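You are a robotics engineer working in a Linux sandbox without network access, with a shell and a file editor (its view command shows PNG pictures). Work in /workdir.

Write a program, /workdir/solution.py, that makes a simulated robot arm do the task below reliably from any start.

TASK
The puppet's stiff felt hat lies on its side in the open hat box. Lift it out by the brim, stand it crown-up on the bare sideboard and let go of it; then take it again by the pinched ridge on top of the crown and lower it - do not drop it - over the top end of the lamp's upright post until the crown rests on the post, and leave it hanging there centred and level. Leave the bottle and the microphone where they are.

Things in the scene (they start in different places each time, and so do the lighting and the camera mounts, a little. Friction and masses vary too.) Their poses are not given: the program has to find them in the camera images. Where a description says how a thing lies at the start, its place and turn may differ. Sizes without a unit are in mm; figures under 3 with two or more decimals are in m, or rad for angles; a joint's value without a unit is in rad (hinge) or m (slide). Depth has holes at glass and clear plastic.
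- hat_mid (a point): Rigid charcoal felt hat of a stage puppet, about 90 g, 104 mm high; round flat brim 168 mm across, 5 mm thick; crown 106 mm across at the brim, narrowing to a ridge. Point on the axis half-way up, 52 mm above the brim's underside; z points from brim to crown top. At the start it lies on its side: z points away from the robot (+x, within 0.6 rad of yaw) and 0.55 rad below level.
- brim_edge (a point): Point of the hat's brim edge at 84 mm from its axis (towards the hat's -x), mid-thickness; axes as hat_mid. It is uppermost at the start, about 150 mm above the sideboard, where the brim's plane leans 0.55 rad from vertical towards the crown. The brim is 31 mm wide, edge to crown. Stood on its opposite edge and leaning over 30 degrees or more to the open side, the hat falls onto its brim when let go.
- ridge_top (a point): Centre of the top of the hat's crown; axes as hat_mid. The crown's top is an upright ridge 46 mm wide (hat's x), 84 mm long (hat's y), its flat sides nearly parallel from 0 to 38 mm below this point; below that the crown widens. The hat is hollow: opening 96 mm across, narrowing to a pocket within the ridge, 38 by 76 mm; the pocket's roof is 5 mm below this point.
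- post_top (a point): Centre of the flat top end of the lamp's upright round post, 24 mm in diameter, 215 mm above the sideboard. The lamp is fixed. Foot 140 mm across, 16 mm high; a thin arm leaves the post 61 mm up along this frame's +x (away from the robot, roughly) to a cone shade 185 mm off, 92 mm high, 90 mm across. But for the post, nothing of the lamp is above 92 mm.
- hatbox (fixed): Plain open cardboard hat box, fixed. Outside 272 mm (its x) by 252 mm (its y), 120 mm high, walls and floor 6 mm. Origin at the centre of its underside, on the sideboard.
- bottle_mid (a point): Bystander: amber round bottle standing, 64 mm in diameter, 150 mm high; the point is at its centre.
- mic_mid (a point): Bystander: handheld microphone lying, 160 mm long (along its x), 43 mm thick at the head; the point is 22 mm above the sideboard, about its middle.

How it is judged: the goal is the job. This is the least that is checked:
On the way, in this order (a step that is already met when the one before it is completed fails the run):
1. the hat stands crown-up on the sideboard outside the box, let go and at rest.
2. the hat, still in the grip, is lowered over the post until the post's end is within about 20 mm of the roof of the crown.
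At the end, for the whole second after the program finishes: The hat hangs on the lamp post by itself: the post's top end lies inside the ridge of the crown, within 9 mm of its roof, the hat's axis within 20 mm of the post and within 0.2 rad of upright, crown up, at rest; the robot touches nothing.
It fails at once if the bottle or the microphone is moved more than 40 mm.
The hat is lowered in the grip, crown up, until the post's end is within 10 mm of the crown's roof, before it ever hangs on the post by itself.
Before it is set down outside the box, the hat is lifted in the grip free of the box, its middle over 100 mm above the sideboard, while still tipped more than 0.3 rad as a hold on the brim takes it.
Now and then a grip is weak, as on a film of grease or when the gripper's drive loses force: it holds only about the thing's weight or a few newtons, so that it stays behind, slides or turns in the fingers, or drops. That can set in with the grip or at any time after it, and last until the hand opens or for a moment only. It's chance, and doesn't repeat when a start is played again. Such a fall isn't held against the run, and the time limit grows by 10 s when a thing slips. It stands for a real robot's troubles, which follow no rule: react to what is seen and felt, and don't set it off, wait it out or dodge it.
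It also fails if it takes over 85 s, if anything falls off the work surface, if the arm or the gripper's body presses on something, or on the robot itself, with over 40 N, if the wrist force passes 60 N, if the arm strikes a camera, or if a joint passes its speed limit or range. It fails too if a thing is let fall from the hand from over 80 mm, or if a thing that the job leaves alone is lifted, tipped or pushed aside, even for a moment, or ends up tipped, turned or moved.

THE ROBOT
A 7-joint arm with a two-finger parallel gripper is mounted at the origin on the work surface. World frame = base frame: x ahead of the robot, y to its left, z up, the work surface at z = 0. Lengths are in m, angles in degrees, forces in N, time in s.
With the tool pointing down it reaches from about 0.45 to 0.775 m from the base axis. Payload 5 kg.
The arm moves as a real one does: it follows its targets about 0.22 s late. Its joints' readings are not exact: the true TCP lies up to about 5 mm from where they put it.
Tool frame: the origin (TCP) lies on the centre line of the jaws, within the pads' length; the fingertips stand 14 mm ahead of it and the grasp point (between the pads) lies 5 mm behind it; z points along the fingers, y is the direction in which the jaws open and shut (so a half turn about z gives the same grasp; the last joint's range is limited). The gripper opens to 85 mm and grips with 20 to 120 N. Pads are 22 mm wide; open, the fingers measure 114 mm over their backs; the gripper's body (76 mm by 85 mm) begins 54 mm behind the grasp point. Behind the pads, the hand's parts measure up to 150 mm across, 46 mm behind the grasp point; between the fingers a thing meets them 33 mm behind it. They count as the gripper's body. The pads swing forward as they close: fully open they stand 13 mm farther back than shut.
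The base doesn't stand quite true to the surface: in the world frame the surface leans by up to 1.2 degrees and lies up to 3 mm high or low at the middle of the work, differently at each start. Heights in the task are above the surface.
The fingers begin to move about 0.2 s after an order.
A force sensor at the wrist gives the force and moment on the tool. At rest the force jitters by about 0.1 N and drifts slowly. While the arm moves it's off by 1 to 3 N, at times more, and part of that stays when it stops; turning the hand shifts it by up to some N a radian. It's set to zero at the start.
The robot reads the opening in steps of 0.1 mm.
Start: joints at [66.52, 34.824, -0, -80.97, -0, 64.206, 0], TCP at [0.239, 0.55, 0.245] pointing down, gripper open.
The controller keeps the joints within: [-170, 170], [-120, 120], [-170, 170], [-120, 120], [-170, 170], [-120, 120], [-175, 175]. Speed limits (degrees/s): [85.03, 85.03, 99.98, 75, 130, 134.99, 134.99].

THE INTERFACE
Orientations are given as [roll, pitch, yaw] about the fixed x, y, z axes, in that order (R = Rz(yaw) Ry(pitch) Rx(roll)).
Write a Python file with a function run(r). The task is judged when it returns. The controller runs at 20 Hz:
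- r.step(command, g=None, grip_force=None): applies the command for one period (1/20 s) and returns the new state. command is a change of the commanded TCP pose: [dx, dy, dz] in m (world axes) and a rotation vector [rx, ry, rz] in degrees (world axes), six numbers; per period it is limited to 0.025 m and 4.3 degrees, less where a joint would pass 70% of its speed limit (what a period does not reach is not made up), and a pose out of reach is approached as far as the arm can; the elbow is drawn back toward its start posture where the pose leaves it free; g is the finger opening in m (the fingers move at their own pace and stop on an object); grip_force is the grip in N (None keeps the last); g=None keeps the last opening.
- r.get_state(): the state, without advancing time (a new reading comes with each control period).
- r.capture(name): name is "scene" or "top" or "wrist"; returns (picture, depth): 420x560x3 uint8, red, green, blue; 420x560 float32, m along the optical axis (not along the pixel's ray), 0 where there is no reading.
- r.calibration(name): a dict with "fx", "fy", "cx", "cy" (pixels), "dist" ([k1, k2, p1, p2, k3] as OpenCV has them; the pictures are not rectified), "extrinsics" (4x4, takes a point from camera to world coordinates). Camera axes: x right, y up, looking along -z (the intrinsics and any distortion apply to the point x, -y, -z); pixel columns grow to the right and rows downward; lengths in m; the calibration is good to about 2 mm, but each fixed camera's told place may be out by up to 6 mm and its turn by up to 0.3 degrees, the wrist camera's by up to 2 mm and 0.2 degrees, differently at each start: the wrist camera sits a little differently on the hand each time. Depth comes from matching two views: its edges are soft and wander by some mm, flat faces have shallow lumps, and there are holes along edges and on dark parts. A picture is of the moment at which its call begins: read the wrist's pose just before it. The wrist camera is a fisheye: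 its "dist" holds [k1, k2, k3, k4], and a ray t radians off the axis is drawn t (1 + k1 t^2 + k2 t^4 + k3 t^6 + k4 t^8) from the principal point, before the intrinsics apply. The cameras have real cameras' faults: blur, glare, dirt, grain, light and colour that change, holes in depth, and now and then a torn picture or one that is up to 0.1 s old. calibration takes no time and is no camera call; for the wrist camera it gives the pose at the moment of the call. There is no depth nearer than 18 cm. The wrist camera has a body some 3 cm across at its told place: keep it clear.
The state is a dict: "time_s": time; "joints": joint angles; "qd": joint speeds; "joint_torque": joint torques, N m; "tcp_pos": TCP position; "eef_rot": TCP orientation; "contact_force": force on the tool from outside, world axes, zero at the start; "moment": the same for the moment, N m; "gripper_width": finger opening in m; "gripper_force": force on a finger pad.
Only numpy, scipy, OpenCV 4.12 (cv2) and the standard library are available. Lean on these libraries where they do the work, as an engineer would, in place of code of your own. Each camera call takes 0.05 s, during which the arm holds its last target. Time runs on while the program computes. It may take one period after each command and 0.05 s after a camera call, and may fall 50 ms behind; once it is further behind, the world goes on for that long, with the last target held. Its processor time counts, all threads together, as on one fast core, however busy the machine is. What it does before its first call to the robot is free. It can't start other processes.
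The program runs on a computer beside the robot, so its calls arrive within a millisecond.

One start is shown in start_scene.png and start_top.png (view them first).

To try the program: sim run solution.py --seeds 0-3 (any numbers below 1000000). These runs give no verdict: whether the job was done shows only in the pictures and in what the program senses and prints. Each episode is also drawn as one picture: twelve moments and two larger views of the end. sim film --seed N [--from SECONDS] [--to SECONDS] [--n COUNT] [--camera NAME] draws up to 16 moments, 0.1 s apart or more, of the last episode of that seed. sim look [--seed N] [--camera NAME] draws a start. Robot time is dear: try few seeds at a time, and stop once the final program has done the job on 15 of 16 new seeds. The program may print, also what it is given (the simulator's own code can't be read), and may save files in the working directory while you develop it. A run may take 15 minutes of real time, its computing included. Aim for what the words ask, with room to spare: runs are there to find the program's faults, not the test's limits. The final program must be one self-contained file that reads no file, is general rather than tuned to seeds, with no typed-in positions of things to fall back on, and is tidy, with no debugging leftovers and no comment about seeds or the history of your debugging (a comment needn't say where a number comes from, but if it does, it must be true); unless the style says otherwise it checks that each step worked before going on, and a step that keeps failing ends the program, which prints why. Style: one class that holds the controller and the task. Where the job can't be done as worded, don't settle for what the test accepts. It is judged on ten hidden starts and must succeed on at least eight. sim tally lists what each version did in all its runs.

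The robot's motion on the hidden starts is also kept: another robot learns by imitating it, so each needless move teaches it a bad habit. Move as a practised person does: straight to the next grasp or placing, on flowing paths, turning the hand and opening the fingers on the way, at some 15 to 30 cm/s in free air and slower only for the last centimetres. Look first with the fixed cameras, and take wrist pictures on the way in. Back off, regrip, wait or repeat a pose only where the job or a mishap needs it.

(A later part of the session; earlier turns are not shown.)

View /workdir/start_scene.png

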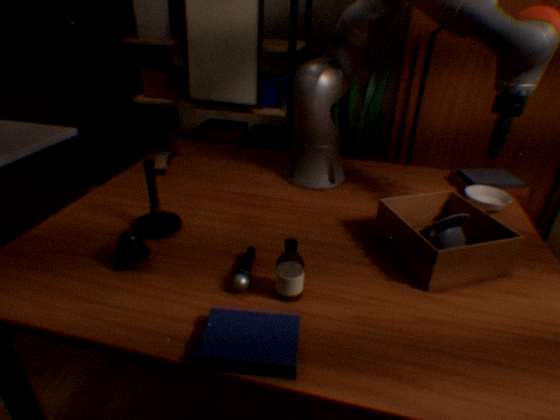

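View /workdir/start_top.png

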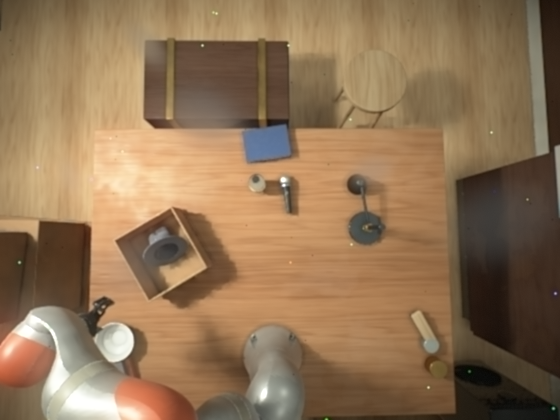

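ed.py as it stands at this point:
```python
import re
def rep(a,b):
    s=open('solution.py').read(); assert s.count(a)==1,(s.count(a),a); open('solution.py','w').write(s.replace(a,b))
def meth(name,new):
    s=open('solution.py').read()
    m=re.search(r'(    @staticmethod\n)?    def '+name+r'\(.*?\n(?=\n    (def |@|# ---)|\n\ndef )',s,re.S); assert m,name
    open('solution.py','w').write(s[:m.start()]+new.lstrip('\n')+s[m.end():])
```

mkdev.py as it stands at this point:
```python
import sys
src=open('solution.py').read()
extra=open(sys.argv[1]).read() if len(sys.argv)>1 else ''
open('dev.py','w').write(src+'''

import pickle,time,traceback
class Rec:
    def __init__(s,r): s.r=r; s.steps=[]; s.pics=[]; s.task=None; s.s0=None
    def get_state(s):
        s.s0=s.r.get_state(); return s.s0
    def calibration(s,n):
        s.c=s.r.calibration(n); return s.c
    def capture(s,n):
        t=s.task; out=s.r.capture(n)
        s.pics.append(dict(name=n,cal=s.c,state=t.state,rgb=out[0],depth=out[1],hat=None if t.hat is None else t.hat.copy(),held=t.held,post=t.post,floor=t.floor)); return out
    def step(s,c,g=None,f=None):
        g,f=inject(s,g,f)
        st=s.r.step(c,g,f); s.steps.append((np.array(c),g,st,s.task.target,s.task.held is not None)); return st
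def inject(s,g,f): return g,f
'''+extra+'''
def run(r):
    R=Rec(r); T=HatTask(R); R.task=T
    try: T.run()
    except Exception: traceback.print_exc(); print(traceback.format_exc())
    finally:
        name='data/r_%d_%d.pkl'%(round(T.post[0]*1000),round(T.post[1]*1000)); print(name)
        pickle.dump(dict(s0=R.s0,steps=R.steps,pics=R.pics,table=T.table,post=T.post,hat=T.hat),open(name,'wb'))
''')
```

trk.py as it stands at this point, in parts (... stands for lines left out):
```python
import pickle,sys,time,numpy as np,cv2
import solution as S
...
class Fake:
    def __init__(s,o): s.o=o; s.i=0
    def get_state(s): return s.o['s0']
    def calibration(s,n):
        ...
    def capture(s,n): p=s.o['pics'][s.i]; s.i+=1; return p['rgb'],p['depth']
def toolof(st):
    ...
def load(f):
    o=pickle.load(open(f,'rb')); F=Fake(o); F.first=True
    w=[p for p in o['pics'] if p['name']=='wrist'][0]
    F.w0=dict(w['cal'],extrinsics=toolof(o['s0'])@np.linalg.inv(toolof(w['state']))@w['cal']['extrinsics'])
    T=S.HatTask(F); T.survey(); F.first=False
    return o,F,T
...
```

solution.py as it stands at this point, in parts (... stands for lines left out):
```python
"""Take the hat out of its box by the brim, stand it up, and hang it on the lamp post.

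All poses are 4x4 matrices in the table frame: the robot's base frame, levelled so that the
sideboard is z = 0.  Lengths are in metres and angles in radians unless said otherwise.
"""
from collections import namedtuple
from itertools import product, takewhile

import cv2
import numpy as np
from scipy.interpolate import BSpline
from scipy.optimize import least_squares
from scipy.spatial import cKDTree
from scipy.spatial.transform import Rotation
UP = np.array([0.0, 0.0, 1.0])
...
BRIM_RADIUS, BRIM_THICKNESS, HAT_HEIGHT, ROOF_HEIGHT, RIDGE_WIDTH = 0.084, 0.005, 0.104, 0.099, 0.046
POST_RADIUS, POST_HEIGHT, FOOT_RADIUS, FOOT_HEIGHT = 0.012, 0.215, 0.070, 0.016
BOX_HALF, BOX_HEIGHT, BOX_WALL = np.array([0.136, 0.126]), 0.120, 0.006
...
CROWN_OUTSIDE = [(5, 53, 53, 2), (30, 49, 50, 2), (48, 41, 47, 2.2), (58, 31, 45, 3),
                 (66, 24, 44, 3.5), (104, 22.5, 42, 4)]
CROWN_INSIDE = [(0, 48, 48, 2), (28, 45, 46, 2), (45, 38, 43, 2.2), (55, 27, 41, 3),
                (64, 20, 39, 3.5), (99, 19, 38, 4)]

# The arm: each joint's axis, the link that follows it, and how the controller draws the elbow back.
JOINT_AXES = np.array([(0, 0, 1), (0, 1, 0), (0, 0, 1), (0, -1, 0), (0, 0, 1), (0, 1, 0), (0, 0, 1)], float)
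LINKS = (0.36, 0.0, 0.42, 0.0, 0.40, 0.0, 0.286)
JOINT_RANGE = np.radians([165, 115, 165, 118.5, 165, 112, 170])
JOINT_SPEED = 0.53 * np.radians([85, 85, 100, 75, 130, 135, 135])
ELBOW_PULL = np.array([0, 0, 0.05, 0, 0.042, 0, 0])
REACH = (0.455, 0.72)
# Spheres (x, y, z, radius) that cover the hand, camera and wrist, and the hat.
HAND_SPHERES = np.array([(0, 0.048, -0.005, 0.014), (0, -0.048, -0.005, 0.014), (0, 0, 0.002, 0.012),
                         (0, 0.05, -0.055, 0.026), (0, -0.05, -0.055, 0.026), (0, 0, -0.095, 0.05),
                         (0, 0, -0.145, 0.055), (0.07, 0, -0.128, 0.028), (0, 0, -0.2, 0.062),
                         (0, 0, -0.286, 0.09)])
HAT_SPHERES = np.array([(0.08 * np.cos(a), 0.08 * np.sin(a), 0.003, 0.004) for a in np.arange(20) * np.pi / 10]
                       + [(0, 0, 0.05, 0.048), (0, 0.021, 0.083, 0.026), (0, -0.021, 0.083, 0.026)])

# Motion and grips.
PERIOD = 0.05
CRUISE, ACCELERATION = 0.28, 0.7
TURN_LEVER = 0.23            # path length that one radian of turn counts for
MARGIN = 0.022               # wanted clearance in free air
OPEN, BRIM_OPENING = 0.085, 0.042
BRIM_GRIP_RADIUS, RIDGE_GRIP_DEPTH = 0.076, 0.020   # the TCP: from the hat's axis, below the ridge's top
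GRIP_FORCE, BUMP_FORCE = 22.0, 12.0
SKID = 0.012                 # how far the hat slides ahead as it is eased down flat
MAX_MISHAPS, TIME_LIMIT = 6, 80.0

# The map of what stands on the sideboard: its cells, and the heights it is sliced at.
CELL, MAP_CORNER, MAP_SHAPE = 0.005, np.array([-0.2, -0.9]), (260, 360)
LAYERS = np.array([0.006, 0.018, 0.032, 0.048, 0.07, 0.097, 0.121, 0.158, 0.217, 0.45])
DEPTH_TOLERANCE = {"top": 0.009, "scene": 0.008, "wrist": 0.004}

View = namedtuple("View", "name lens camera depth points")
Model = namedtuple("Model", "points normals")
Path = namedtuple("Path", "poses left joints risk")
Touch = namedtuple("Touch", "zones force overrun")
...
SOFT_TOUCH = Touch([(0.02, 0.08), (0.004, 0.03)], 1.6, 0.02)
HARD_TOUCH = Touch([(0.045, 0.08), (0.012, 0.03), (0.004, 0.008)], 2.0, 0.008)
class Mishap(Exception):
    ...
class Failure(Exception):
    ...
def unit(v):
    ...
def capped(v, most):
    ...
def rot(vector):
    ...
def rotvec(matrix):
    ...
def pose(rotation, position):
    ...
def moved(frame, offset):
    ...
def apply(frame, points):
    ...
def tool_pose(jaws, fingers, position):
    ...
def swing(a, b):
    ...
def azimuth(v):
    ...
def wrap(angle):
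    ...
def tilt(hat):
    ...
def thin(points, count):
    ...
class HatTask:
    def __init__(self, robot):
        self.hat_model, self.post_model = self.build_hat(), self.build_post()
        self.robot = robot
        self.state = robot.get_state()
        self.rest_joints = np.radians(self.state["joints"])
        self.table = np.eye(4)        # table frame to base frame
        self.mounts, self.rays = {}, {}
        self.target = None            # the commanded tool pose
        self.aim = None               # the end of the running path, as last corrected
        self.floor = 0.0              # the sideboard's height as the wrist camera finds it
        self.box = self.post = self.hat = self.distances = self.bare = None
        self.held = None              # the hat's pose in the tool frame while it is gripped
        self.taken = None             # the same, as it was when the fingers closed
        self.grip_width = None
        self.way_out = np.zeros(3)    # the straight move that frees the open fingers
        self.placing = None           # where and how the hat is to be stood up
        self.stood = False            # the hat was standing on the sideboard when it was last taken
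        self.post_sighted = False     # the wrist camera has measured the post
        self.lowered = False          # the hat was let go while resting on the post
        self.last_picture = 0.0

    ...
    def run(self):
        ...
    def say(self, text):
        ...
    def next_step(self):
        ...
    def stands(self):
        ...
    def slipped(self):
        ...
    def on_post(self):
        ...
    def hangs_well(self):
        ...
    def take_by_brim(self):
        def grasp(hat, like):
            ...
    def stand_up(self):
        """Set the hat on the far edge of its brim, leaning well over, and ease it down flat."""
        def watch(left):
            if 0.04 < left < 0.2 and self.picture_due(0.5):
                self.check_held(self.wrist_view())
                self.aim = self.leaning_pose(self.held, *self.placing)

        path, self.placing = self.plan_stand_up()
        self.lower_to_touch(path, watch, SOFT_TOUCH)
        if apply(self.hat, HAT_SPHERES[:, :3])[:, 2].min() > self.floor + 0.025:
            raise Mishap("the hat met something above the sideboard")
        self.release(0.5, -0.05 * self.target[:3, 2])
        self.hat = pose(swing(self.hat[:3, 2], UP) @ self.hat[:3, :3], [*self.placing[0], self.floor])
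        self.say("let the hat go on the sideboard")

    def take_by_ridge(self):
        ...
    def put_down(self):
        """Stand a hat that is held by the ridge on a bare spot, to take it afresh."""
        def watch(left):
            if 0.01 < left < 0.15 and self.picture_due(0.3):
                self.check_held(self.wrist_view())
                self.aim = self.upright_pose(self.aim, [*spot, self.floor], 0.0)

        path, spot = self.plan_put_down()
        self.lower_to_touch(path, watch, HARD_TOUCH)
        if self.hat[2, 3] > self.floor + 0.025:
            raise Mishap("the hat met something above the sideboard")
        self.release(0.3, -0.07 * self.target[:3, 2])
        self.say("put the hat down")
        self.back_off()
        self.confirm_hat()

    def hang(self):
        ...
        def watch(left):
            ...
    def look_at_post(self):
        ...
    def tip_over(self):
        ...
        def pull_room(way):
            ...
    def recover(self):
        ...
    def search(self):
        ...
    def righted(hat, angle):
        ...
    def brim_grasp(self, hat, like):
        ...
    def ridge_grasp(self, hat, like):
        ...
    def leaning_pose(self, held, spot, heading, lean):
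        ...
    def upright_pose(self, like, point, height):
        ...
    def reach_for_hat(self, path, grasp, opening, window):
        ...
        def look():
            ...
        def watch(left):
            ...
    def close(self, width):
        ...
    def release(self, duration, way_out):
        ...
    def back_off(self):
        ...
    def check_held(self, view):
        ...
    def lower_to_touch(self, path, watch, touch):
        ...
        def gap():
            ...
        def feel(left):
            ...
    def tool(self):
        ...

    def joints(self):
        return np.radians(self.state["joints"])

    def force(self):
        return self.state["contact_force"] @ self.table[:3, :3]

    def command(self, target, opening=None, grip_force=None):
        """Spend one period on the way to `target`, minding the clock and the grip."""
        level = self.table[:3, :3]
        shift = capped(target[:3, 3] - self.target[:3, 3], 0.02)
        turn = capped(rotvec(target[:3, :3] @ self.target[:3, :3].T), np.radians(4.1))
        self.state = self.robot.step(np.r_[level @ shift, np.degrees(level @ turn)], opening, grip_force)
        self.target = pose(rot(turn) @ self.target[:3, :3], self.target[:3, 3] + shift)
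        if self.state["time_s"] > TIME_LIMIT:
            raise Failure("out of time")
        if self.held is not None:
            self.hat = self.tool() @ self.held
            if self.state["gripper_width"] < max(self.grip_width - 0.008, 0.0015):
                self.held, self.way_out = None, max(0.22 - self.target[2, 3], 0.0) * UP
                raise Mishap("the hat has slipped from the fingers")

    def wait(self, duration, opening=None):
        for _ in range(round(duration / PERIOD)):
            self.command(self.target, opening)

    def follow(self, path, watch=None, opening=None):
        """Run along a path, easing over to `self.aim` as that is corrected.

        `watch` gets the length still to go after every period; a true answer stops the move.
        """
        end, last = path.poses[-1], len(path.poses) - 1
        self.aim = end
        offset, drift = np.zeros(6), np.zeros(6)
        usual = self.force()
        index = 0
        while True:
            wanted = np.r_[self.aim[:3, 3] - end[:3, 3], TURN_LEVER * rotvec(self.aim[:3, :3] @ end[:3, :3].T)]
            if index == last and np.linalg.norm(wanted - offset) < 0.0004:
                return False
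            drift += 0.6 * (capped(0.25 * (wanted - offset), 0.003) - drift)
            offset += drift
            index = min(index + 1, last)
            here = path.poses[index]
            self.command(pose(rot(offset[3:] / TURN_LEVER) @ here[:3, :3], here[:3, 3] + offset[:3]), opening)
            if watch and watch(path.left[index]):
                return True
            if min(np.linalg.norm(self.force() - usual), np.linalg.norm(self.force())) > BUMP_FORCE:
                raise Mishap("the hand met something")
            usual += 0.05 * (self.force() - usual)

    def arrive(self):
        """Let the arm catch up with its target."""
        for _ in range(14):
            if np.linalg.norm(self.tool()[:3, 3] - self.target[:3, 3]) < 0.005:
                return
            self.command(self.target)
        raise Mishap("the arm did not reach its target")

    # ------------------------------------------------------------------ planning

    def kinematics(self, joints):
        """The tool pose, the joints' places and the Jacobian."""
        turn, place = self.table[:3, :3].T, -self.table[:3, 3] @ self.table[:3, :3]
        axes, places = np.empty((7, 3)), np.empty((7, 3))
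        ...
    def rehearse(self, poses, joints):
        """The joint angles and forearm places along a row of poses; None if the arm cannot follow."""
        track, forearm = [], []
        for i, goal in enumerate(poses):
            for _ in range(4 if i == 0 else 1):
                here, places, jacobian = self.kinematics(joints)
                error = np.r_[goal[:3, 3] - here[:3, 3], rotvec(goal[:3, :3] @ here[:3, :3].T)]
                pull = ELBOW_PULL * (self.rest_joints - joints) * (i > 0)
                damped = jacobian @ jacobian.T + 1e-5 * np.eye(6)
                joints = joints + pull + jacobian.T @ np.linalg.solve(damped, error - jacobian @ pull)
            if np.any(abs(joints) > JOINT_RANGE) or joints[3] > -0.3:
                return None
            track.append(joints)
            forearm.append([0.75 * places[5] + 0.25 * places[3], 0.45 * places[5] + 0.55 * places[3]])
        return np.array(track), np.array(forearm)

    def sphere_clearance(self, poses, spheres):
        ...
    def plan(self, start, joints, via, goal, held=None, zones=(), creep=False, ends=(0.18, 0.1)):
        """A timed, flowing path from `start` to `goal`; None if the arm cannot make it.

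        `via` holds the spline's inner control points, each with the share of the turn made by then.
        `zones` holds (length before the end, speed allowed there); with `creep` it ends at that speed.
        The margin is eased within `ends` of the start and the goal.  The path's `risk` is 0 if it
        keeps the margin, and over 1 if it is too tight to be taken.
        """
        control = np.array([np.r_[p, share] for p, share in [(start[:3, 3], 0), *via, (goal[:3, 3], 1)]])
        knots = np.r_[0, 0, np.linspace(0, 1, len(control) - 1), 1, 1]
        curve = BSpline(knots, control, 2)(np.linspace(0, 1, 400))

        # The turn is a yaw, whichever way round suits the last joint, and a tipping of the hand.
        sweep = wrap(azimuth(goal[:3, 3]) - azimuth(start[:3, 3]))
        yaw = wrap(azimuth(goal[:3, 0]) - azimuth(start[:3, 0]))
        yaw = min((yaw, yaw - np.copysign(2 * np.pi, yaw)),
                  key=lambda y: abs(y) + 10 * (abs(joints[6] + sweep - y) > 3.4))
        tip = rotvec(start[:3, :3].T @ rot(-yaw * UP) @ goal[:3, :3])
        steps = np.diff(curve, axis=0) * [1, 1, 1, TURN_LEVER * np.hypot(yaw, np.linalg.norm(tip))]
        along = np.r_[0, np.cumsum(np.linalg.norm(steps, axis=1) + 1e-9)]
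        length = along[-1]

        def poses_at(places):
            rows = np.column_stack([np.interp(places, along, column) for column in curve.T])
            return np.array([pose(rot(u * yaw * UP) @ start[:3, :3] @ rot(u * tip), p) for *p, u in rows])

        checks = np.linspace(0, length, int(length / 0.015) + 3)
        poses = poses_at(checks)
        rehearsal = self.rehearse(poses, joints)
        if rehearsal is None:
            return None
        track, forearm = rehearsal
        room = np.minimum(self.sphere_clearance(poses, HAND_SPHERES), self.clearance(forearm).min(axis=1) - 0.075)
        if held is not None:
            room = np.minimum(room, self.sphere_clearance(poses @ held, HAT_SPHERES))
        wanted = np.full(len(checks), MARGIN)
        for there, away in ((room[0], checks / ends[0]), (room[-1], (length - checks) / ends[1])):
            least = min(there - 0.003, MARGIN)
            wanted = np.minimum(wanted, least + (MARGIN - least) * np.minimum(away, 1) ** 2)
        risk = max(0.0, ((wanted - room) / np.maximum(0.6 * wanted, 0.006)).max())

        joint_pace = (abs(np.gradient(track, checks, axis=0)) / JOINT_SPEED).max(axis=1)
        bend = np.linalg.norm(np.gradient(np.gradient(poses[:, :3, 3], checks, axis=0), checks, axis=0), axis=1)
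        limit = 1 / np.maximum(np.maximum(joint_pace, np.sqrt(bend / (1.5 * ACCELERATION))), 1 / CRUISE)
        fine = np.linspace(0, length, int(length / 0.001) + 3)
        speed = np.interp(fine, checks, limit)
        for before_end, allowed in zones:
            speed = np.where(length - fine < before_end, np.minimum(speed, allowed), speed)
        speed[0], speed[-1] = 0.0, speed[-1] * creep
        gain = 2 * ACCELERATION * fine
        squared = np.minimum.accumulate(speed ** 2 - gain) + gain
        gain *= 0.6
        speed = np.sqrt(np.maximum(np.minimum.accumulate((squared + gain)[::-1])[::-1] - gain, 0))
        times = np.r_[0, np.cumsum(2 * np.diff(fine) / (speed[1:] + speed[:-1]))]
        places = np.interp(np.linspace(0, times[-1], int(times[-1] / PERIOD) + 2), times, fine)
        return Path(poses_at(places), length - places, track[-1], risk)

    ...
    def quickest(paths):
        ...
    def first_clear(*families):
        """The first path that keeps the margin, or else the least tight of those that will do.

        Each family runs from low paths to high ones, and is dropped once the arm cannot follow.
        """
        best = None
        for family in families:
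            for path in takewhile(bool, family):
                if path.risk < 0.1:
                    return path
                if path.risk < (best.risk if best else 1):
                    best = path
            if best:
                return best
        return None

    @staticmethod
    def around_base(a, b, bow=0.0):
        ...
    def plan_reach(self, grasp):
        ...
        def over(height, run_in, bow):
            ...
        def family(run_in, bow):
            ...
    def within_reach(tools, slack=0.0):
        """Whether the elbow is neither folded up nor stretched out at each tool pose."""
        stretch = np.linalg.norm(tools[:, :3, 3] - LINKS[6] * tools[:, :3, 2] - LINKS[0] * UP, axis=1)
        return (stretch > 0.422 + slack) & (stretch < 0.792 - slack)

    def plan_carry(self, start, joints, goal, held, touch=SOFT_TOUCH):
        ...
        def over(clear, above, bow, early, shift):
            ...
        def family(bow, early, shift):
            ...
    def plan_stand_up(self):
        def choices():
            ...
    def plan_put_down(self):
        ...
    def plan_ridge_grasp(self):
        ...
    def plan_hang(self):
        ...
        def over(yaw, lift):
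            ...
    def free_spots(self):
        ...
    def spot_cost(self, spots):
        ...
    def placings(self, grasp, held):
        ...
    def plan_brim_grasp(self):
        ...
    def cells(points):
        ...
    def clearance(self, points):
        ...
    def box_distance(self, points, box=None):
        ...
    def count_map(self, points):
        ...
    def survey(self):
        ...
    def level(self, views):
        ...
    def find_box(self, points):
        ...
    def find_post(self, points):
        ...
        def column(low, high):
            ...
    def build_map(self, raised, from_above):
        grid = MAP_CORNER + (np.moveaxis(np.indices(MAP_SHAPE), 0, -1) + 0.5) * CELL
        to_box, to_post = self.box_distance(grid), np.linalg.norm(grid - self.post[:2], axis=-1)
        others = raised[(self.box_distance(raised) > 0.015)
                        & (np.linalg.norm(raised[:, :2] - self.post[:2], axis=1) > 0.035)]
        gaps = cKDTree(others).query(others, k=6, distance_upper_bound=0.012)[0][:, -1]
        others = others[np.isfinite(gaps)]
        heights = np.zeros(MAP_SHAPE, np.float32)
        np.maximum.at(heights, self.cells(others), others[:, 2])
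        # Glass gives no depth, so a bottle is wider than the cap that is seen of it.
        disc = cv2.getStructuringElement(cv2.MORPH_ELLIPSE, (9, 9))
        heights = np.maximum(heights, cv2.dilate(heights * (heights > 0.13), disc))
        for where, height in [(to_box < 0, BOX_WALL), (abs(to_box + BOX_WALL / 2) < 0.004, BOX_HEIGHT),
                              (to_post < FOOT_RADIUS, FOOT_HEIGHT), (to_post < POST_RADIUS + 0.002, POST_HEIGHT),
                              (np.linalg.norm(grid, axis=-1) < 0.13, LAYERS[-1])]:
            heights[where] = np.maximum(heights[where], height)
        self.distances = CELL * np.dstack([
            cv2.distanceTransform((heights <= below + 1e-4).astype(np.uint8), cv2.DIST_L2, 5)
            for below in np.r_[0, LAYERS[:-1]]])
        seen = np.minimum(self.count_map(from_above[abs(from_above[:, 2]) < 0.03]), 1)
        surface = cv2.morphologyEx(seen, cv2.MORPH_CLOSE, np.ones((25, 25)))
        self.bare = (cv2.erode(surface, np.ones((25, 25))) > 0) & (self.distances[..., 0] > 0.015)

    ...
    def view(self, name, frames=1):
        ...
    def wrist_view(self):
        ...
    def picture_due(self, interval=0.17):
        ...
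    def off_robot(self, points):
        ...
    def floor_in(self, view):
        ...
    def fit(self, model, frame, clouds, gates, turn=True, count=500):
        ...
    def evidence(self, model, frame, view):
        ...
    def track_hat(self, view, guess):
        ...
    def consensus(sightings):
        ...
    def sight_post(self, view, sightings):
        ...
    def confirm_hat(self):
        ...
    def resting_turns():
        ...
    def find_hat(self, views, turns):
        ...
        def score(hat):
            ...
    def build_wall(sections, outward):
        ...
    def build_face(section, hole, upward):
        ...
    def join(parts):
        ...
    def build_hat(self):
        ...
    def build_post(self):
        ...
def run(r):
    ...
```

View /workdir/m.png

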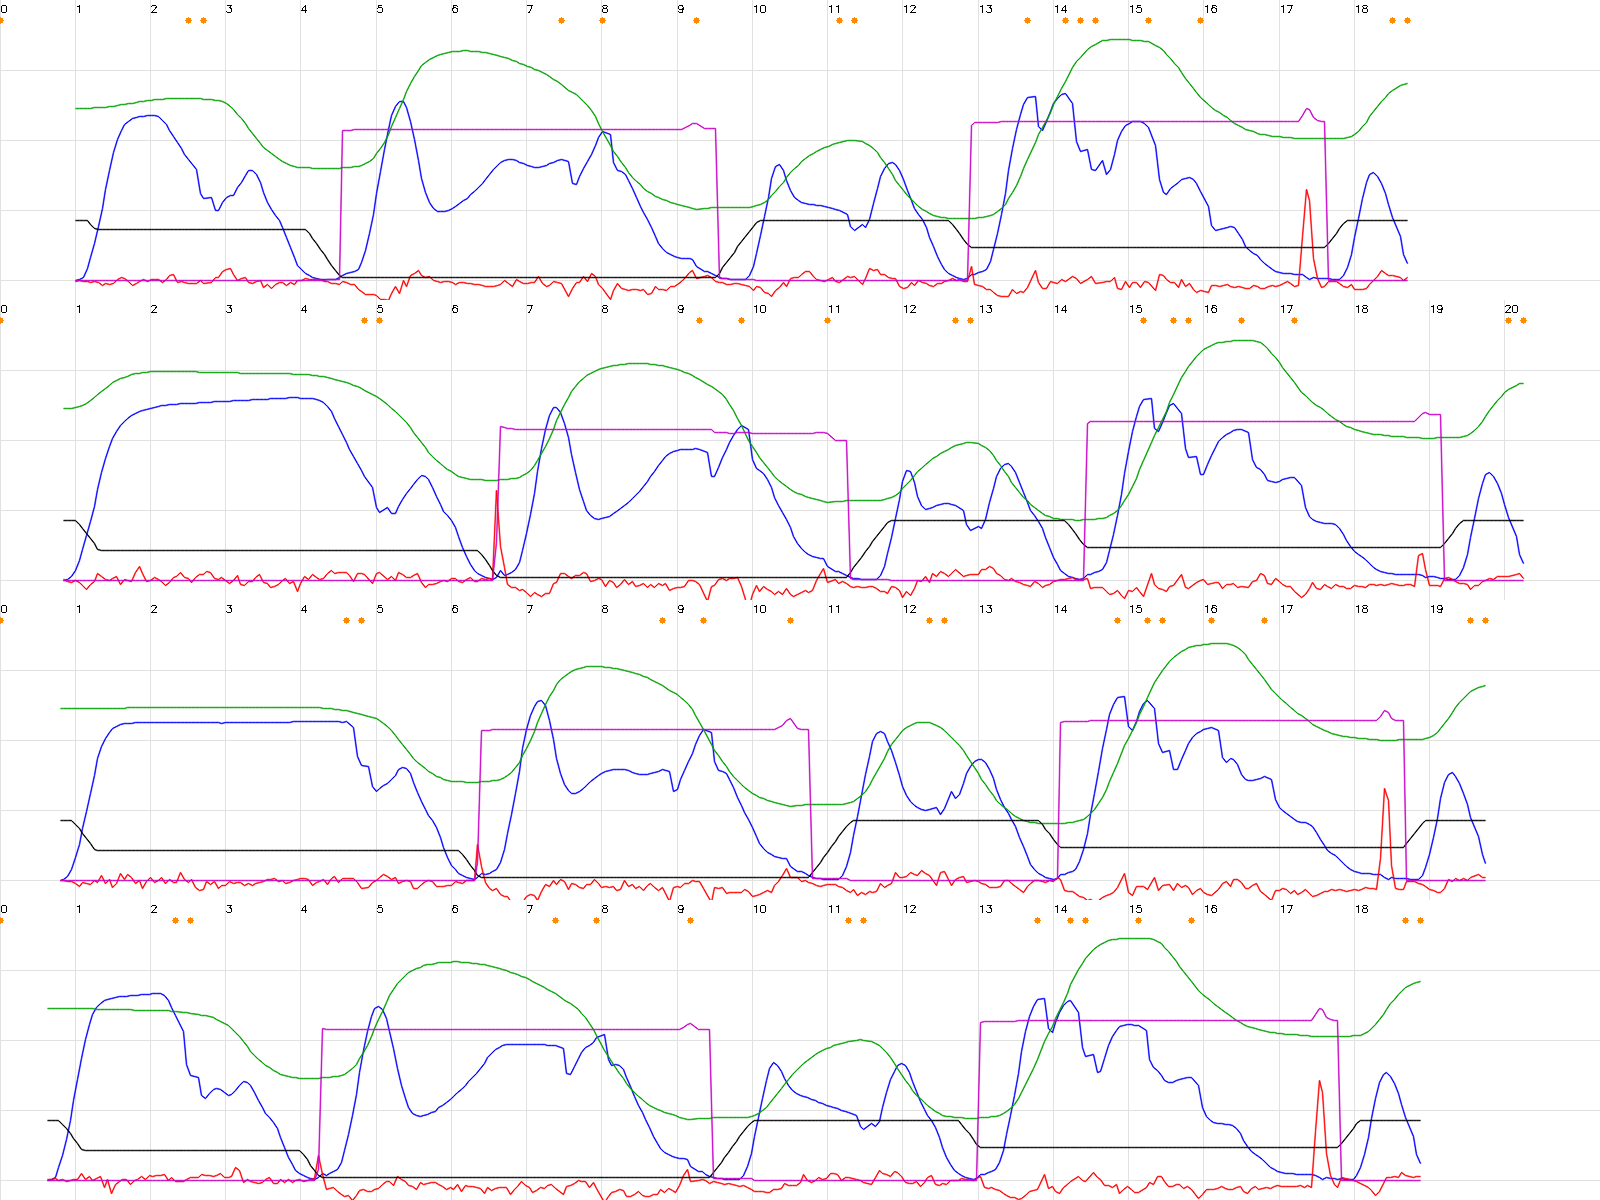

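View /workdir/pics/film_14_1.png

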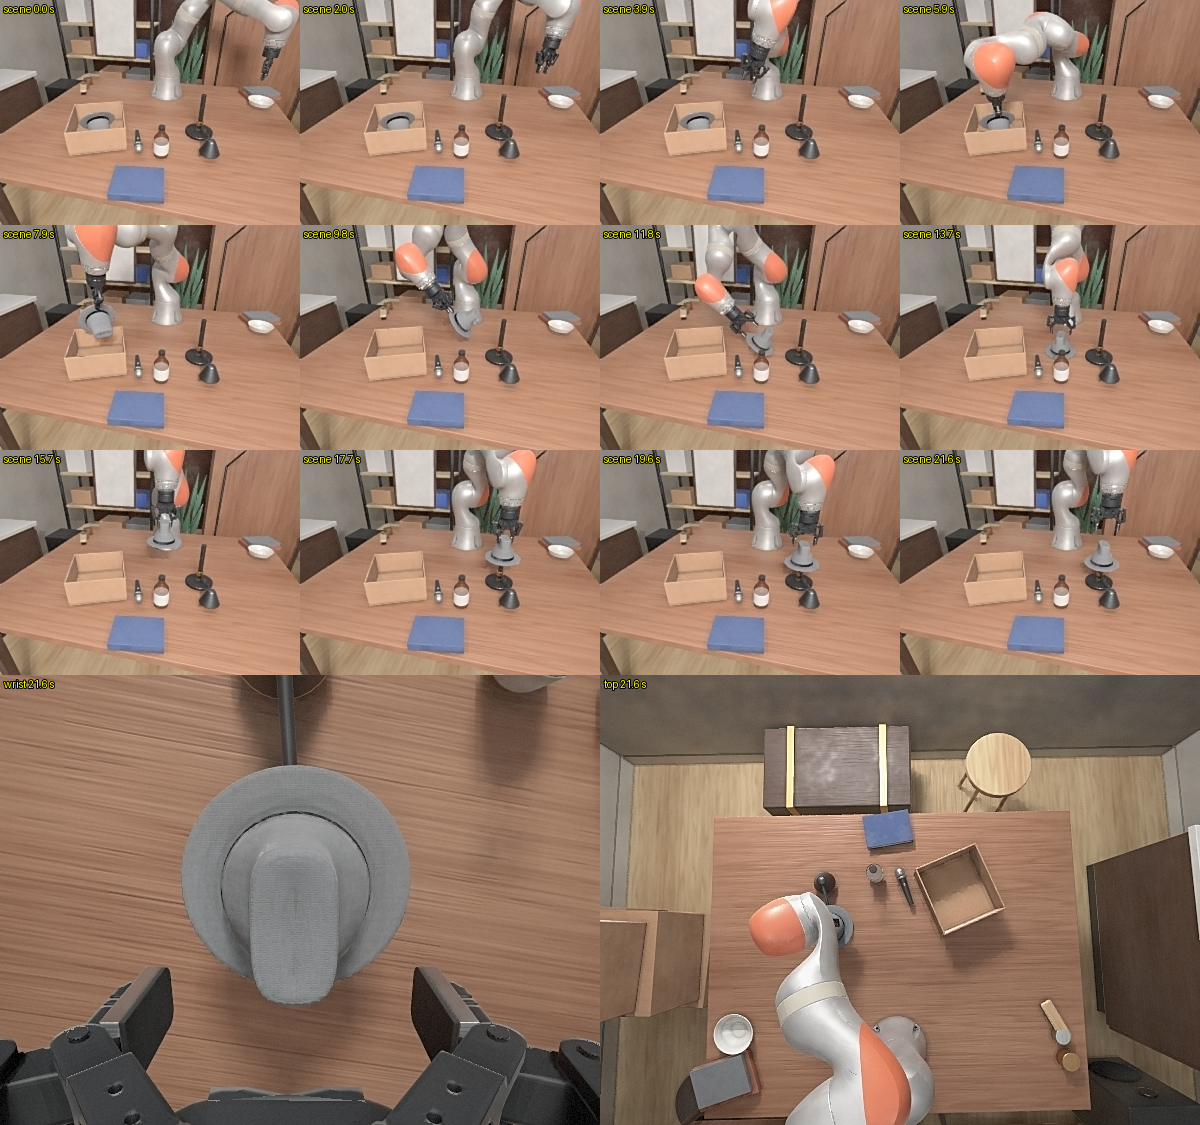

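```bash
cd /workdir; cat > e6.py <<'E'
from ed import *
rep("""            if best:
                return best
        return None
""","""            if best and best.risk < 0.4:
                break
        return best
""")
rep("0.158, 0.217, 0.45])","0.158, 0.222, 0.45])")
rep("to_post < POST_RADIUS + 0.002","to_post < POST_RADIUS + 0.006")
E
python3 e6.py; python3 mkdev.py dbg.py; sim run dev.py --seeds 5-10 | grep -v -E "drawn|printed"
```

```text
seed 5: ran (22.59 s, 0.59 s of it while the program computed)
  peaks (forces smoothed over 0.04 s; joint_speed as a share of its limit): {'wrist_N': 14.44, 'joint_speed': 0.53}
       plan [0.517 0.115] [-45.  58.] righting 0.0
    [  6.1 s] holding the brim
    [ 11.6 s] let the hat go on the sideboard
    [ 15.0 s] holding the ridge
    [ 20.2 s] let the hat go on the post
       post in hat [-0.2  0.7 99.3] tilt 0.011
    [ 21.2 s] done: the hat hangs on the post
    data/r_594_378.pkl
seed 6: ran (21.95 s, 0.45 s of it while the program computed)
  peaks (forces smoothed over 0.04 s; joint_speed as a share of its limit): {'wrist_N': 13.83, 'joint_speed': 0.61}
       plan [ 0.451 -0.059] [-75.  58.] righting 0.1
    [  5.1 s] holding the brim
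    [ 10.8 s] let the hat go on the sideboard
    [ 14.2 s] holding the ridge
    [ 19.6 s] let the hat go on the post
       post in hat [ 1.   1.3 99.3] tilt 0.006
    [ 20.6 s] done: the hat hangs on the post
    data/r_612_-326.pkl
seed 7: ran (21.34 s, 0.39 s of it while the program computed)
  peaks (forces smoothed over 0.04 s; joint_speed as a share of its limit): {'wrist_N': 13.37, 'joint_speed': 0.53}
       plan [0.412 0.192] [-60.  58.] righting 0.0
    [  5.4 s] holding the brim
    [ 10.9 s] let the hat go on the sideboard
    [ 14.1 s] holding the ridge
    [ 19.0 s] let the hat go on the post
       post in hat [-0.2  1.  99. ] tilt 0.007
    [ 20.0 s] done: the hat hangs on the post
    data/r_549_350.pkl
seed 8: ran (19.02 s, 0.42 s of it while the program computed)
  peaks (forces smoothed over 0.04 s; joint_speed as a share of its limit): {'wrist_N': 17.29, 'joint_speed': 0.52}
       plan [ 0.453 -0.04 ] [-90.  46.] righting 0.0
    [  3.9 s] holding the brim
    [  8.6 s] let the hat go on the sideboard
    [ 11.6 s] holding the ridge
    [ 16.7 s] let the hat go on the post
       post in hat [-0.4  1.1 99.9] tilt 0.010
    [ 17.7 s] done: the hat hangs on the post
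    data/r_549_-283.pkl
seed 9: stopped at 31.07 s: the program stopped with an error, or used up its computing time (31.07 s, 4.82 s of it while the program computed)
  peaks (forces smoothed over 0.04 s; joint_speed as a share of its limit): {'wrist_N': 2.27, 'joint_speed': 0.67}
    Traceback (most recent call last):
      File "/workdir/dev.py", line 1262, in run
        pickle.dump(dict(s0=R.s0,steps=R.steps,pics=R.pics,table=T.table,post=T.post,hat=T.hat),open(name,'wb'))
        ~~~~~~~~~~~^^^^^^^^^^^^^^^^^^^^^^^^^^^^^^^^^^^^^^^^^^^^^^^^^^^^^^^^^^^^^^^^^^^^^^^^^^^^^^^^^^^^^^^^^^^^^
    OSError: [Errno 27] File too large
       plan [0.412 0.192] [-45.  58.] righting 0.1
    [  6.4 s] mishap: the arm did not reach its target
    [  7.0 s] found the hat, tipped 121 degrees
       plan [0.451 0.059] [-75.  58.] righting 0.1
    [ 10.0 s] mishap: the arm did not reach its target
    [ 10.6 s] found the hat, tipped 121 degrees
       plan [0.451 0.059] [-75.  58.] righting 0.1
    [ 14.0 s] mishap: the arm did not reach its target
    [ 14.6 s] found the hat, tipped 122 degrees
       plan [0.451 0.059] [-75.  58.] righting 0.1
    [ 17.6 s] mishap: the arm did not reach its target
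    [ 18.2 s] found the hat, tipped 122 degrees
       plan [0.416 0.24 ] [105.  58.] righting 0.1
    [ 23.5 s] mishap: the arm did not reach its target
    [ 24.1 s] found the hat, tipped 121 degrees
       plan [0.412 0.192] [105.  58.] righting 0.1
    [ 27.4 s] mishap: the arm did not reach its target
    [ 27.9 s] found the hat, tipped 122 degrees
       plan [0.412 0.192] [105.  58.] righting 0.1
    [ 31.1 s] mishap: the arm did not reach its target
    [ 31.1 s] giving up: too many mishaps
    data/r_582_404.pkl
seed 10: ran (19.13 s, 0.33 s of it while the program computed)
  peaks (forces smoothed over 0.04 s; joint_speed as a share of its limit): {'wrist_N': 15.91, 'joint_speed': 0.53}
       plan [ 0.451 -0.059] [-120.   46.] righting 0.0
    [  4.3 s] holding the brim
    [  9.2 s] let the hat go on the sideboard
    [ 12.1 s] holding the ridge
    [ 16.8 s] let the hat go on the post
       post in hat [ 0.3  0.8 99.1] tilt 0.011
    [ 17.8 s] done: the hat hangs on the post
    data/r_488_-273.pkl
6 run
```

```bash
cd /workdir; wc -l solution.py; grep -c "def " solution.py; grep -o "def [a-z_]*" solution.py | sort | uniq -d; ls -la data | tail -15; cat > d2.py <<'E'
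import pickle,numpy as np
import solution as S
np.set_printoptions(precision=1,suppress=True,linewidth=220,floatmode='fixed')
u=pickle._Unpickler(open('data/r_582_404.pkl','rb'))
try: u.load()
except Exception as e: print(e)
steps=[v for v in u.memo.values() if isinstance(v,list) and len(v)>100 and isinstance(v[0],tuple)][0]
s0=[v for v in u.memo.values() if isinstance(v,dict) and 'time_s' in v][0]
p=s0['tcp_pos'].copy()
for i,(c,g,s,t,h) in enumerate(steps[:125]):
    p+=c[:3]
    if i%3==0: print('%.2f'%s['time_s'],(p-s['tcp_pos'])*1e3,c[:3]*1e3,c[3:],s['joints'],s['qd'])
E
python3 d2.py
```

```text
1230 solution.py
112
def family
def over
def run
def watch
-rw-r--r-- 1 agent agent 11527197 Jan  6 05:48 p1799214539929816046.pkl
-rw-r--r-- 1 agent agent 11527197 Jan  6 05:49 p1799214546718283362.pkl
-rw-r--r-- 1 agent agent 13361127 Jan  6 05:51 q0.pkl
-rw-r--r-- 1 agent agent 31584702 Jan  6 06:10 r_480_235.pkl
-rw-r--r-- 1 agent agent 33196195 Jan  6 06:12 r_488_-273.pkl
-rw-r--r-- 1 agent agent 31566758 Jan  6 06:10 r_506_-373.pkl
-rw-r--r-- 1 agent agent 31577782 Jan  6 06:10 r_512_284.pkl
-rw-r--r-- 1 agent agent 14964211 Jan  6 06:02 r_534_-274.pkl
-rw-r--r-- 1 agent agent 31546880 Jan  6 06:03 r_539_-281.pkl
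-rw-r--r-- 1 agent agent 31546637 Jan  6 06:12 r_549_-283.pkl
-rw-r--r-- 1 agent agent 38168575 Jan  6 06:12 r_549_350.pkl
-rw-r--r-- 1 agent agent 67108864 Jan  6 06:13 r_582_404.pkl
-rw-r--r-- 1 agent agent 36538552 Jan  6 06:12 r_594_378.pkl
-rw-r--r-- 1 agent agent 33237836 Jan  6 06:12 r_612_-326.pkl
-rw-r--r-- 1 agent agent 33204660 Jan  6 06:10 r_614_-244.pkl

1.38 [ 0.5 -0.8 -0.0] [ 0.5 -0.8 -0.0] [0.0 0.0 0.0] [ 66.5  34.8   0.0 -81.0   0.0  64.2  -0.0] [ 0.1  0.0 -0.1 -0.0 -0.0 -0.1  0.0]
1.52 [  6.4 -10.6  -0.2] [ 3.0 -5.1 -0.1] [0.1 0.2 0.3] [ 66.4  34.7   0.0 -81.1   0.0  64.1  -0.2] [-2.8 -1.9  0.3 -3.4  0.7 -1.4 -4.2]
1.68 [ 15.8 -26.7  -0.4] [ 5.7 -9.5 -0.1] [0.1 0.3 0.5] [ 65.4  34.1   0.2 -82.3   0.3  63.7  -1.7] [-11.0  -7.0   1.4 -12.0   2.8  -4.6 -16.0]
1.82 [ 24.3 -41.7  -0.6] [  6.9 -11.8  -0.2] [0.1 0.4 0.6] [ 63.0  32.6   0.5 -84.7   0.9  62.8  -5.2] [-21.3 -12.0   2.2 -20.2   5.5  -6.8 -31.1]
1.98 [ 27.0 -47.4  -0.8] [  6.9 -11.8  -0.2] [0.1 0.4 0.6] [ 59.2  30.7   0.8 -87.9   1.9  61.8 -10.7] [-27.9 -13.1   2.2 -21.9   7.1  -5.8 -41.0]
2.12 [ 27.5 -48.9  -0.8] [  6.9 -11.8  -0.2] [0.1 0.4 0.6] [ 54.8  28.8   1.1 -91.0   3.0  61.2 -17.3] [-30.3 -11.3   1.4 -18.8   7.4  -2.8 -44.9]
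2.27 [ 27.5 -49.4  -0.8] [  6.9 -11.8  -0.2] [0.1 0.4 0.6] [ 50.2  27.4   1.2 -93.5   4.0  61.0 -24.2] [-31.1  -8.4   0.2 -14.4   6.9   0.3 -46.6]
2.42 [ 27.4 -49.6  -0.8] [  6.9 -11.9  -0.2] [0.1 0.4 0.6] [ 45.5  26.3   1.1 -95.3   5.0  61.3 -31.2] [-31.3  -5.5  -0.9  -9.8   5.8   3.6 -46.8]
2.58 [ 27.4 -49.8  -0.7] [  6.8 -11.9  -0.2] [0.1 0.4 0.6] [ 40.8  25.7   0.9 -96.4   5.7  62.1 -38.3] [-30.9  -2.4  -2.0  -5.2   4.2   6.3 -46.5]
2.73 [ 27.3 -49.9  -0.7] [  6.8 -11.9  -0.2] [0.1 0.4 0.6] [ 36.2  25.6   0.6 -96.9   6.2  63.2 -45.2] [-30.4   0.6  -2.8  -0.8   2.4   8.6 -45.4]
2.88 [ 27.2 -50.2  -0.7] [  6.8 -12.0  -0.2] [0.0 0.4 0.6] [ 31.7  25.9   0.1 -96.6   6.5  64.6 -51.9] [-29.5   3.5  -3.4   3.7   0.5  10.5 -43.7]
3.02 [ 27.1 -50.4  -0.7] [  6.7 -12.0  -0.2] [0.0 0.4 0.5] [ 27.4  26.6  -0.4 -95.7   6.4  66.3 -58.4] [-28.4   6.2  -3.6   7.9  -1.3  12.0 -41.6]
3.17 [ 27.0 -50.7  -0.7] [  6.7 -12.0  -0.2] [0.0 0.3 0.5] [ 23.2  27.7  -1.0 -94.3   6.1  68.2 -64.5] [-27.3   8.7  -3.6  11.9  -2.9  13.2 -39.4]
3.33 [ 26.8 -50.9  -0.7] [  6.6 -12.1  -0.2] [0.0 0.3 0.5] [ 19.2  29.2  -1.5 -92.2   5.5  70.3 -70.2] [-26.1  11.0  -3.5  15.8  -4.2  14.2 -37.1]
3.48 [ 26.5 -51.2  -0.7] [  6.6 -12.1  -0.2] [0.0 0.3 0.5] [ 15.3  31.0  -2.0 -89.5   4.8  72.5 -75.7] [-25.0  13.2  -3.2  19.5  -5.3  15.0 -34.9]
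3.62 [ 26.2 -51.5  -0.8] [  6.5 -12.2  -0.2] [-0.0  0.3  0.5] [ 11.7  33.1  -2.4 -86.3   4.0  74.8 -80.8] [-23.8  15.0  -2.9  23.0  -6.0  15.7 -32.7]
3.77 [ 25.9 -51.8  -0.8] [  6.4 -12.3  -0.2] [-0.0  0.3  0.4] [  8.2  35.5  -2.8 -82.6   3.0  77.2 -85.6] [-22.6  16.7  -2.6  26.6  -6.5  16.4 -30.8]
3.92 [ 25.7 -51.8  -1.0] [  6.5 -12.2  -0.3] [-0.0  0.3  0.4] [  4.9  38.2  -3.2 -78.4   2.0  79.7 -90.1] [-21.4  18.7  -2.2  30.3  -6.8  17.3 -29.1]
4.08 [ 25.5 -50.8  -1.5] [  6.2 -11.5  -0.4] [-0.0  0.3  0.4] [  1.7  41.2  -3.5 -73.5   1.0  82.4 -94.3] [-20.3  21.2  -1.9  35.1  -7.0  18.9 -27.7]
4.22 [ 23.4 -46.0  -2.0] [ 5.4 -9.8 -0.5] [-0.0  0.3  0.4] [ -1.1  44.5  -3.8 -67.9  -0.1  85.3 -98.4] [-18.2  22.8  -1.5  38.3  -7.0  19.9 -25.4]
4.38 [ 20.9 -39.8  -2.5] [ 4.8 -8.4 -0.7] [-0.0  0.2  0.4] [  -3.6   47.9   -4.0  -62.1   -1.1   88.3 -102.0] [-15.1  23.1  -1.0  39.4  -6.5  19.9 -22.3]
4.58 [ 16.1 -28.8  -2.8] [ 4.2 -7.0 -0.9] [-0.0  0.2  0.4] [  -6.1   52.0   -4.1  -55.1   -2.2   91.8 -105.7] [ -9.5  18.5  -0.5  31.9  -4.9  16.1 -15.5]
4.78 [ 16.0 -23.1  -2.3] [ 4.7 -5.7 -0.6] [-0.3  0.6 -0.1] [  -7.7   55.6   -4.3  -48.8   -3.1   95.0 -108.3] [ -6.5  19.7  -1.4  34.8  -4.2  18.9 -10.0]
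4.92 [ 18.8 -20.1  -6.2] [ 4.8 -2.9 -3.0] [-0.2  0.7  0.4] [  -8.5   59.2   -4.6  -42.5   -3.8   98.6 -109.6] [-5.0 26.7 -2.7 47.0 -4.4 26.9 -6.8]
5.08 [ 15.6  -7.2 -22.4] [ 1.1  0.2 -8.1] [-0.1  0.5  0.6] [  -9.0   63.5   -5.0  -35.1   -4.5  102.7 -110.7] [-0.6 31.7 -2.2 50.3 -5.7 27.5 -8.3]
5.22 [  0.9  -6.0 -29.1] [-2.6 -0.7 -6.1] [-0.0  0.0 -0.0] [  -8.9   67.7   -5.3  -29.5   -5.3  105.5 -111.8] [ 1.4 18.5 -1.4 15.0 -4.2  3.7 -5.5]
5.38 [ -2.9  -5.8 -22.7] [-1.6 -0.4 -3.7] [-0.0  0.0 -0.0] [  -8.8   69.0   -5.4  -30.2   -5.7  104.3 -112.2] [  0.4   1.2  -0.6 -15.4  -1.4 -14.2  -0.3]
5.53 [ -2.8  -5.3 -18.2] [-1.4 -0.4 -3.3] [-0.0  0.0 -0.0] [  -8.7   68.8   -5.4  -32.8   -5.8  102.1 -112.2] [ -0.0  -2.2  -0.1 -17.6  -0.5 -14.6   0.7]
5.67 [ -0.0  -4.5 -11.0] [-0.3 -0.1 -0.7] [0.0 0.0 0.0] [  -8.8   68.5   -5.4  -35.2   -5.9  100.1 -112.0] [ -0.2  -2.0   0.0 -13.4  -0.1 -11.2   0.7]
5.83 [ 2.8 -3.8 -4.6] [0.0 0.0 0.0] [0.0 0.0 0.0] [  -8.8   68.3   -5.4  -36.5   -5.9   98.9 -112.0] [-0.1 -0.8  0.0 -5.3 -0.1 -4.5  0.3]
5.97 [ 3.7 -3.6 -2.5] [0.0 0.0 0.0] [0.0 0.0 0.0] [  -8.8   68.2   -5.4  -37.0   -5.9   98.5 -111.9] [-0.0 -0.2  0.1 -1.5 -0.2 -1.3  0.1]
6.12 [ 3.9 -3.6 -2.0] [0.0 0.0 0.0] [0.0 0.0 0.0] [  -8.8   68.2   -5.4  -37.1   -5.9   98.4 -111.9] [-0.0 -0.1  0.1 -0.4 -0.0 -0.3  0.0]
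6.28 [ 4.0 -3.5 -1.8] [0.0 0.0 0.0] [0.0 0.0 0.0] [  -8.8   68.2   -5.4  -37.1   -5.9   98.4 -111.9] [-0.0 -0.0  0.1 -0.2  0.0 -0.2  0.1]
6.42 [ 4.0 -3.5 -1.8] [0.0 0.0 0.0] [0.0 0.0 0.0] [  -8.8   68.2   -5.4  -37.1   -5.9   98.4 -111.9] [-0.0  0.0  0.1 -0.0 -0.1  0.0  0.0]
6.58 [ 4.0 -3.5 -1.8] [0.0 0.0 0.0] [0.0 0.0 0.0] [  -8.8   68.2   -5.4  -37.2   -5.9   98.4 -111.9] [-0.0  0.0  0.0 -0.1 -0.0  0.1  0.1]
6.72 [ 4.0 -3.5 -1.8] [0.0 0.0 0.0] [0.0 0.0 0.0] [  -8.8   68.2   -5.4  -37.2   -6.0   98.4 -111.9] [-0.1 -0.0  0.1 -0.0 -0.0  0.1 -0.0]
6.88 [ 4.0 -3.5 -1.8] [0.0 0.0 0.0] [0.0 0.0 0.0] [  -8.8   68.2   -5.4  -37.2   -6.0   98.4 -111.9] [-0.1  0.0  0.0 -0.1 -0.1  0.0  0.0]
7.78 [ 4.0 -3.5 -0.9] [0.0 0.0 0.9] [ 0.0 -0.0  0.0] [  -8.8   68.2   -5.4  -37.2   -6.0   98.4 -111.9] [-0.1  0.1 -0.1  0.1  0.0  0.1 -0.0]
7.92 [ 4.2 -3.5 10.2] [0.1 0.0 5.8] [ 0.0 -0.0  0.1] [  -8.8   68.1   -5.4  -37.1   -6.0   98.5 -111.9] [ 0.0 -1.5 -0.0  0.9 -0.1  2.5 -0.7]
8.07 [ 4.3 -3.4 28.3] [ 0.1  0.0 10.7] [ 0.1 -0.0  0.1] [  -8.9   67.6   -5.4  -36.8   -6.0   99.3 -112.2] [-0.2 -5.6  0.1  3.9 -0.5  9.3 -2.7]
8.28 [ 3.9 -3.5 31.4] [-0.0 -0.0  8.6] [ 0.1 -0.0  0.1] [  -8.9   66.3   -5.4  -35.6   -6.1  101.7 -112.9] [-0.4 -6.8  0.0  7.5 -0.7 14.0 -4.3]
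8.47 [ 7.0 -3.6 14.8] [ 2.7  0.1 -3.2] [0.2 0.1 0.2] [  -9.0   65.1   -5.4  -33.9   -6.3  104.6 -113.7] [-0.5 -3.3 -0.3 11.3 -0.5 14.9 -2.5]
```

```bash
cd /workdir; cat > e7.py <<'E'
from ed import *
rep("JOINT_SPEED = 0.53 * np.radians([85, 85, 100, 75, 130, 135, 135])","JOINT_SPEED = np.radians([85, 85, 100, 75, 130, 135, 135])\nPLANNED_PACE, TOP_PACE = 0.5, 0.62      # shares of those speeds; the controller drops what is over 0.7")
rep("/ JOINT_SPEED).max(axis=1)","/ JOINT_SPEED).max(axis=1) / PLANNED_PACE")
rep("PERIOD = 0.05","PERIOD, LAG = 0.05, 0.22")
rep("joints[3] > -0.3","joints[3] > -0.45")
rep("stretch < 0.792 - slack","stretch < 0.782 - slack")
rep("from collections import namedtuple","from collections import deque, namedtuple")
rep("""        self.aim = None  ""","""        self.trail = deque(maxlen=14)  # its latest positions
        self.aim = None  """)
meth('command','''
    def command(self, target, opening=None, grip_force=None):
        """Spend one period on the way to `target`, minding the joints' speeds, the clock and the grip."""
        shift = capped(target[:3, 3] - self.target[:3, 3], 0.02)
        turn = capped(rotvec(target[:3, :3] @ self.target[:3, :3].T), np.radians(4.1))
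        jacobian = self.kinematics(self.joints() + LAG * np.radians(self.state["qd"]))[2]
        pace = (abs(np.linalg.pinv(jacobian, 1e-3) @ np.r_[shift, turn]) / PERIOD / JOINT_SPEED).max()
        shift, turn = np.array([shift, turn]) * TOP_PACE / max(pace, TOP_PACE)
        level = self.table[:3, :3]
        self.state = self.robot.step(np.r_[level @ shift, np.degrees(level @ turn)], opening, grip_force)
        self.target = pose(rot(turn) @ self.target[:3, :3], self.target[:3, 3] + shift)
        self.resync()
        if self.state["time_s"] > TIME_LIMIT:
            raise Failure("out of time")
        if self.held is not None:
            self.hat = self.tool() @ self.held
            if self.state["gripper_width"] < max(self.grip_width - 0.008, 0.0015):
                self.held, self.way_out = None, max(0.22 - self.target[2, 3], 0.0) * UP
                raise Mishap("the hat has slipped from the fingers")

    def resync(self):
        """Take account of motion the controller has dropped.

        When the latest targets lie on a line or at a point, a free arm must be there too.
        """
        self.trail.append(self.target[:3, 3])
        if len(self.trail) < self.trail.maxlen or np.linalg.norm(self.force()) > 5:
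            return
        tool = self.tool()
        points = np.vstack([self.trail, tool[:3, 3]]) - self.trail[0]
        line = points[-2]
        errors = points - np.outer(np.clip(points @ line / (line @ line + 1e-12), 0, 1), line)
        if np.linalg.norm(errors[:-1], axis=1).max() < 0.0007 and np.linalg.norm(errors[-1]) > 0.0018:
            still = np.abs(self.state["qd"]).max() < 1
            self.target = pose((tool if still else self.target)[:3, :3], self.target[:3, 3] + errors[-1])
            self.trail.clear()
''')
rep("if index == last and np.linalg.norm(wanted - offset) < 0.0004:\n                return False",
"if index >= last and np.abs(self.target - self.aim).max() < 0.0008:\n                return False\n            if index > last + 40:\n                raise Mishap(\"the arm cannot follow its path\")")
rep("""            index = min(index + 1, last)
            here = path.poses[index]
""","""            index += 1
            here, left = path.poses[min(index, last)], path.left[min(index, last)]
""")
rep("watch(path.left[index])","watch(left)")
meth('arrive','''
    def arrive(self):
        """Let the arm catch up with the end of its path."""
        for _ in range(40):
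            if np.linalg.norm(self.tool()[:3, 3] - self.aim[:3, 3]) < 0.005:
                return
            self.command(self.aim)
        raise Mishap("the arm did not reach its target")
''')
E
python3 e7.py; python3 - <<'E'
s=open('mkdev.py').read()
s=s.replace("rgb=out[0],depth=out[1],","rgb=out[0][::2,::2].copy(),depth=(out[1]*1e4).clip(0,65000).astype(np.uint16),").replace("pics=R.pics,","pics=R.pics[:95],")
open('mkdev.py','w').write(s)
s=open('trk.py').read()
s=s.replace("o=pickle.load(open(f,'rb')); F","o=pickle.load(open(f,'rb'))\n    for p in o['pics']:\n        if p['depth'].dtype==np.uint16: p['depth']=p['depth'].astype(np.float32)/1e4; p['rgb']=cv2.resize(p['rgb'],(560,420))\n    F")
open('trk.py','w').write(s)
E
export OMP_NUM_THREADS=1 OPENBLAS_NUM_THREADS=1
for k in 0 1 2 3; do python3 syn.py n $((k*40)) $((k*40+40)) > s$k.txt & done; wait; grep -h -E "FAIL|bad" s?.txt; cat s?.txt | grep -o "brim 0.." | sort | uniq -c;  cat s?.txt | awk '{print $3}' | sort | tail -4
python3 mkdev.py dbg.py; sim run dev.py --seeds 9,11,12,13 | grep -v -E "drawn|printed"
```

```text
bad 0
bad 0
bad 0
bad 0
    133 brim 0.0
     22 brim 0.1
      5 brim 0.2
1.17s
1.17s
1.35s
1.54s
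seed 9: ran (23.64 s, 0.74 s of it while the program computed)
  peaks (forces smoothed over 0.04 s; joint_speed as a share of its limit): {'wrist_N': 9.38, 'joint_speed': 0.63}
       plan [0.416 0.24 ] [105.  58.] righting 0.1
    [  6.8 s] holding the brim
    [ 12.7 s] let the hat go on the sideboard
    [ 16.1 s] holding the ridge
    [ 21.3 s] let the hat go on the post
       post in hat [-0.1 -0.5 99.3] tilt 0.008
    [ 22.3 s] done: the hat hangs on the post
    data/r_591_399.pkl
seed 11: ran (20.24 s, 0.54 s of it while the program computed)
  peaks (forces smoothed over 0.04 s; joint_speed as a share of its limit): {'wrist_N': 18.01, 'joint_speed': 0.52}
       plan [ 0.439 -0.118] [-105.   52.] righting 0.0
    [  4.6 s] holding the brim
    [  9.8 s] let the hat go on the sideboard
    [ 13.0 s] holding the ridge
    [ 17.9 s] let the hat go on the post
       post in hat [-0.8  1.1 99.9] tilt 0.011
    [ 18.9 s] done: the hat hangs on the post
    data/r_568_-346.pkl
seed 12: ran (24.02 s, 0.57 s of it while the program computed)
  peaks (forces smoothed over 0.04 s; joint_speed as a share of its limit): {'wrist_N': 14.9, 'joint_speed': 0.5}
       plan [ 0.444 -0.098] [-90.  58.] righting 0.0
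    [  6.5 s] holding the brim
    [ 12.5 s] let the hat go on the sideboard
    [ 15.9 s] holding the ridge
    [ 21.7 s] let the hat go on the post
       post in hat [ 0.1  0.8 99.3] tilt 0.006
    [ 22.7 s] done: the hat hangs on the post
    data/r_604_320.pkl
seed 13: ran (22.07 s, 0.72 s of it while the program computed)
  peaks (forces smoothed over 0.04 s; joint_speed as a share of its limit): {'wrist_N': 15.02, 'joint_speed': 0.49}
       plan [0.277 0.361] [-45.  58.] righting 0.0
    [  5.7 s] holding the brim
    [ 11.5 s] let the hat go on the sideboard
    [ 14.7 s] holding the ridge
    [ 19.7 s] let the hat go on the post
       post in hat [  0.2   0.5 100.7] tilt 0.009
    [ 20.7 s] done: the hat hangs on the post
    data/r_510_327.pkl
4 run
```

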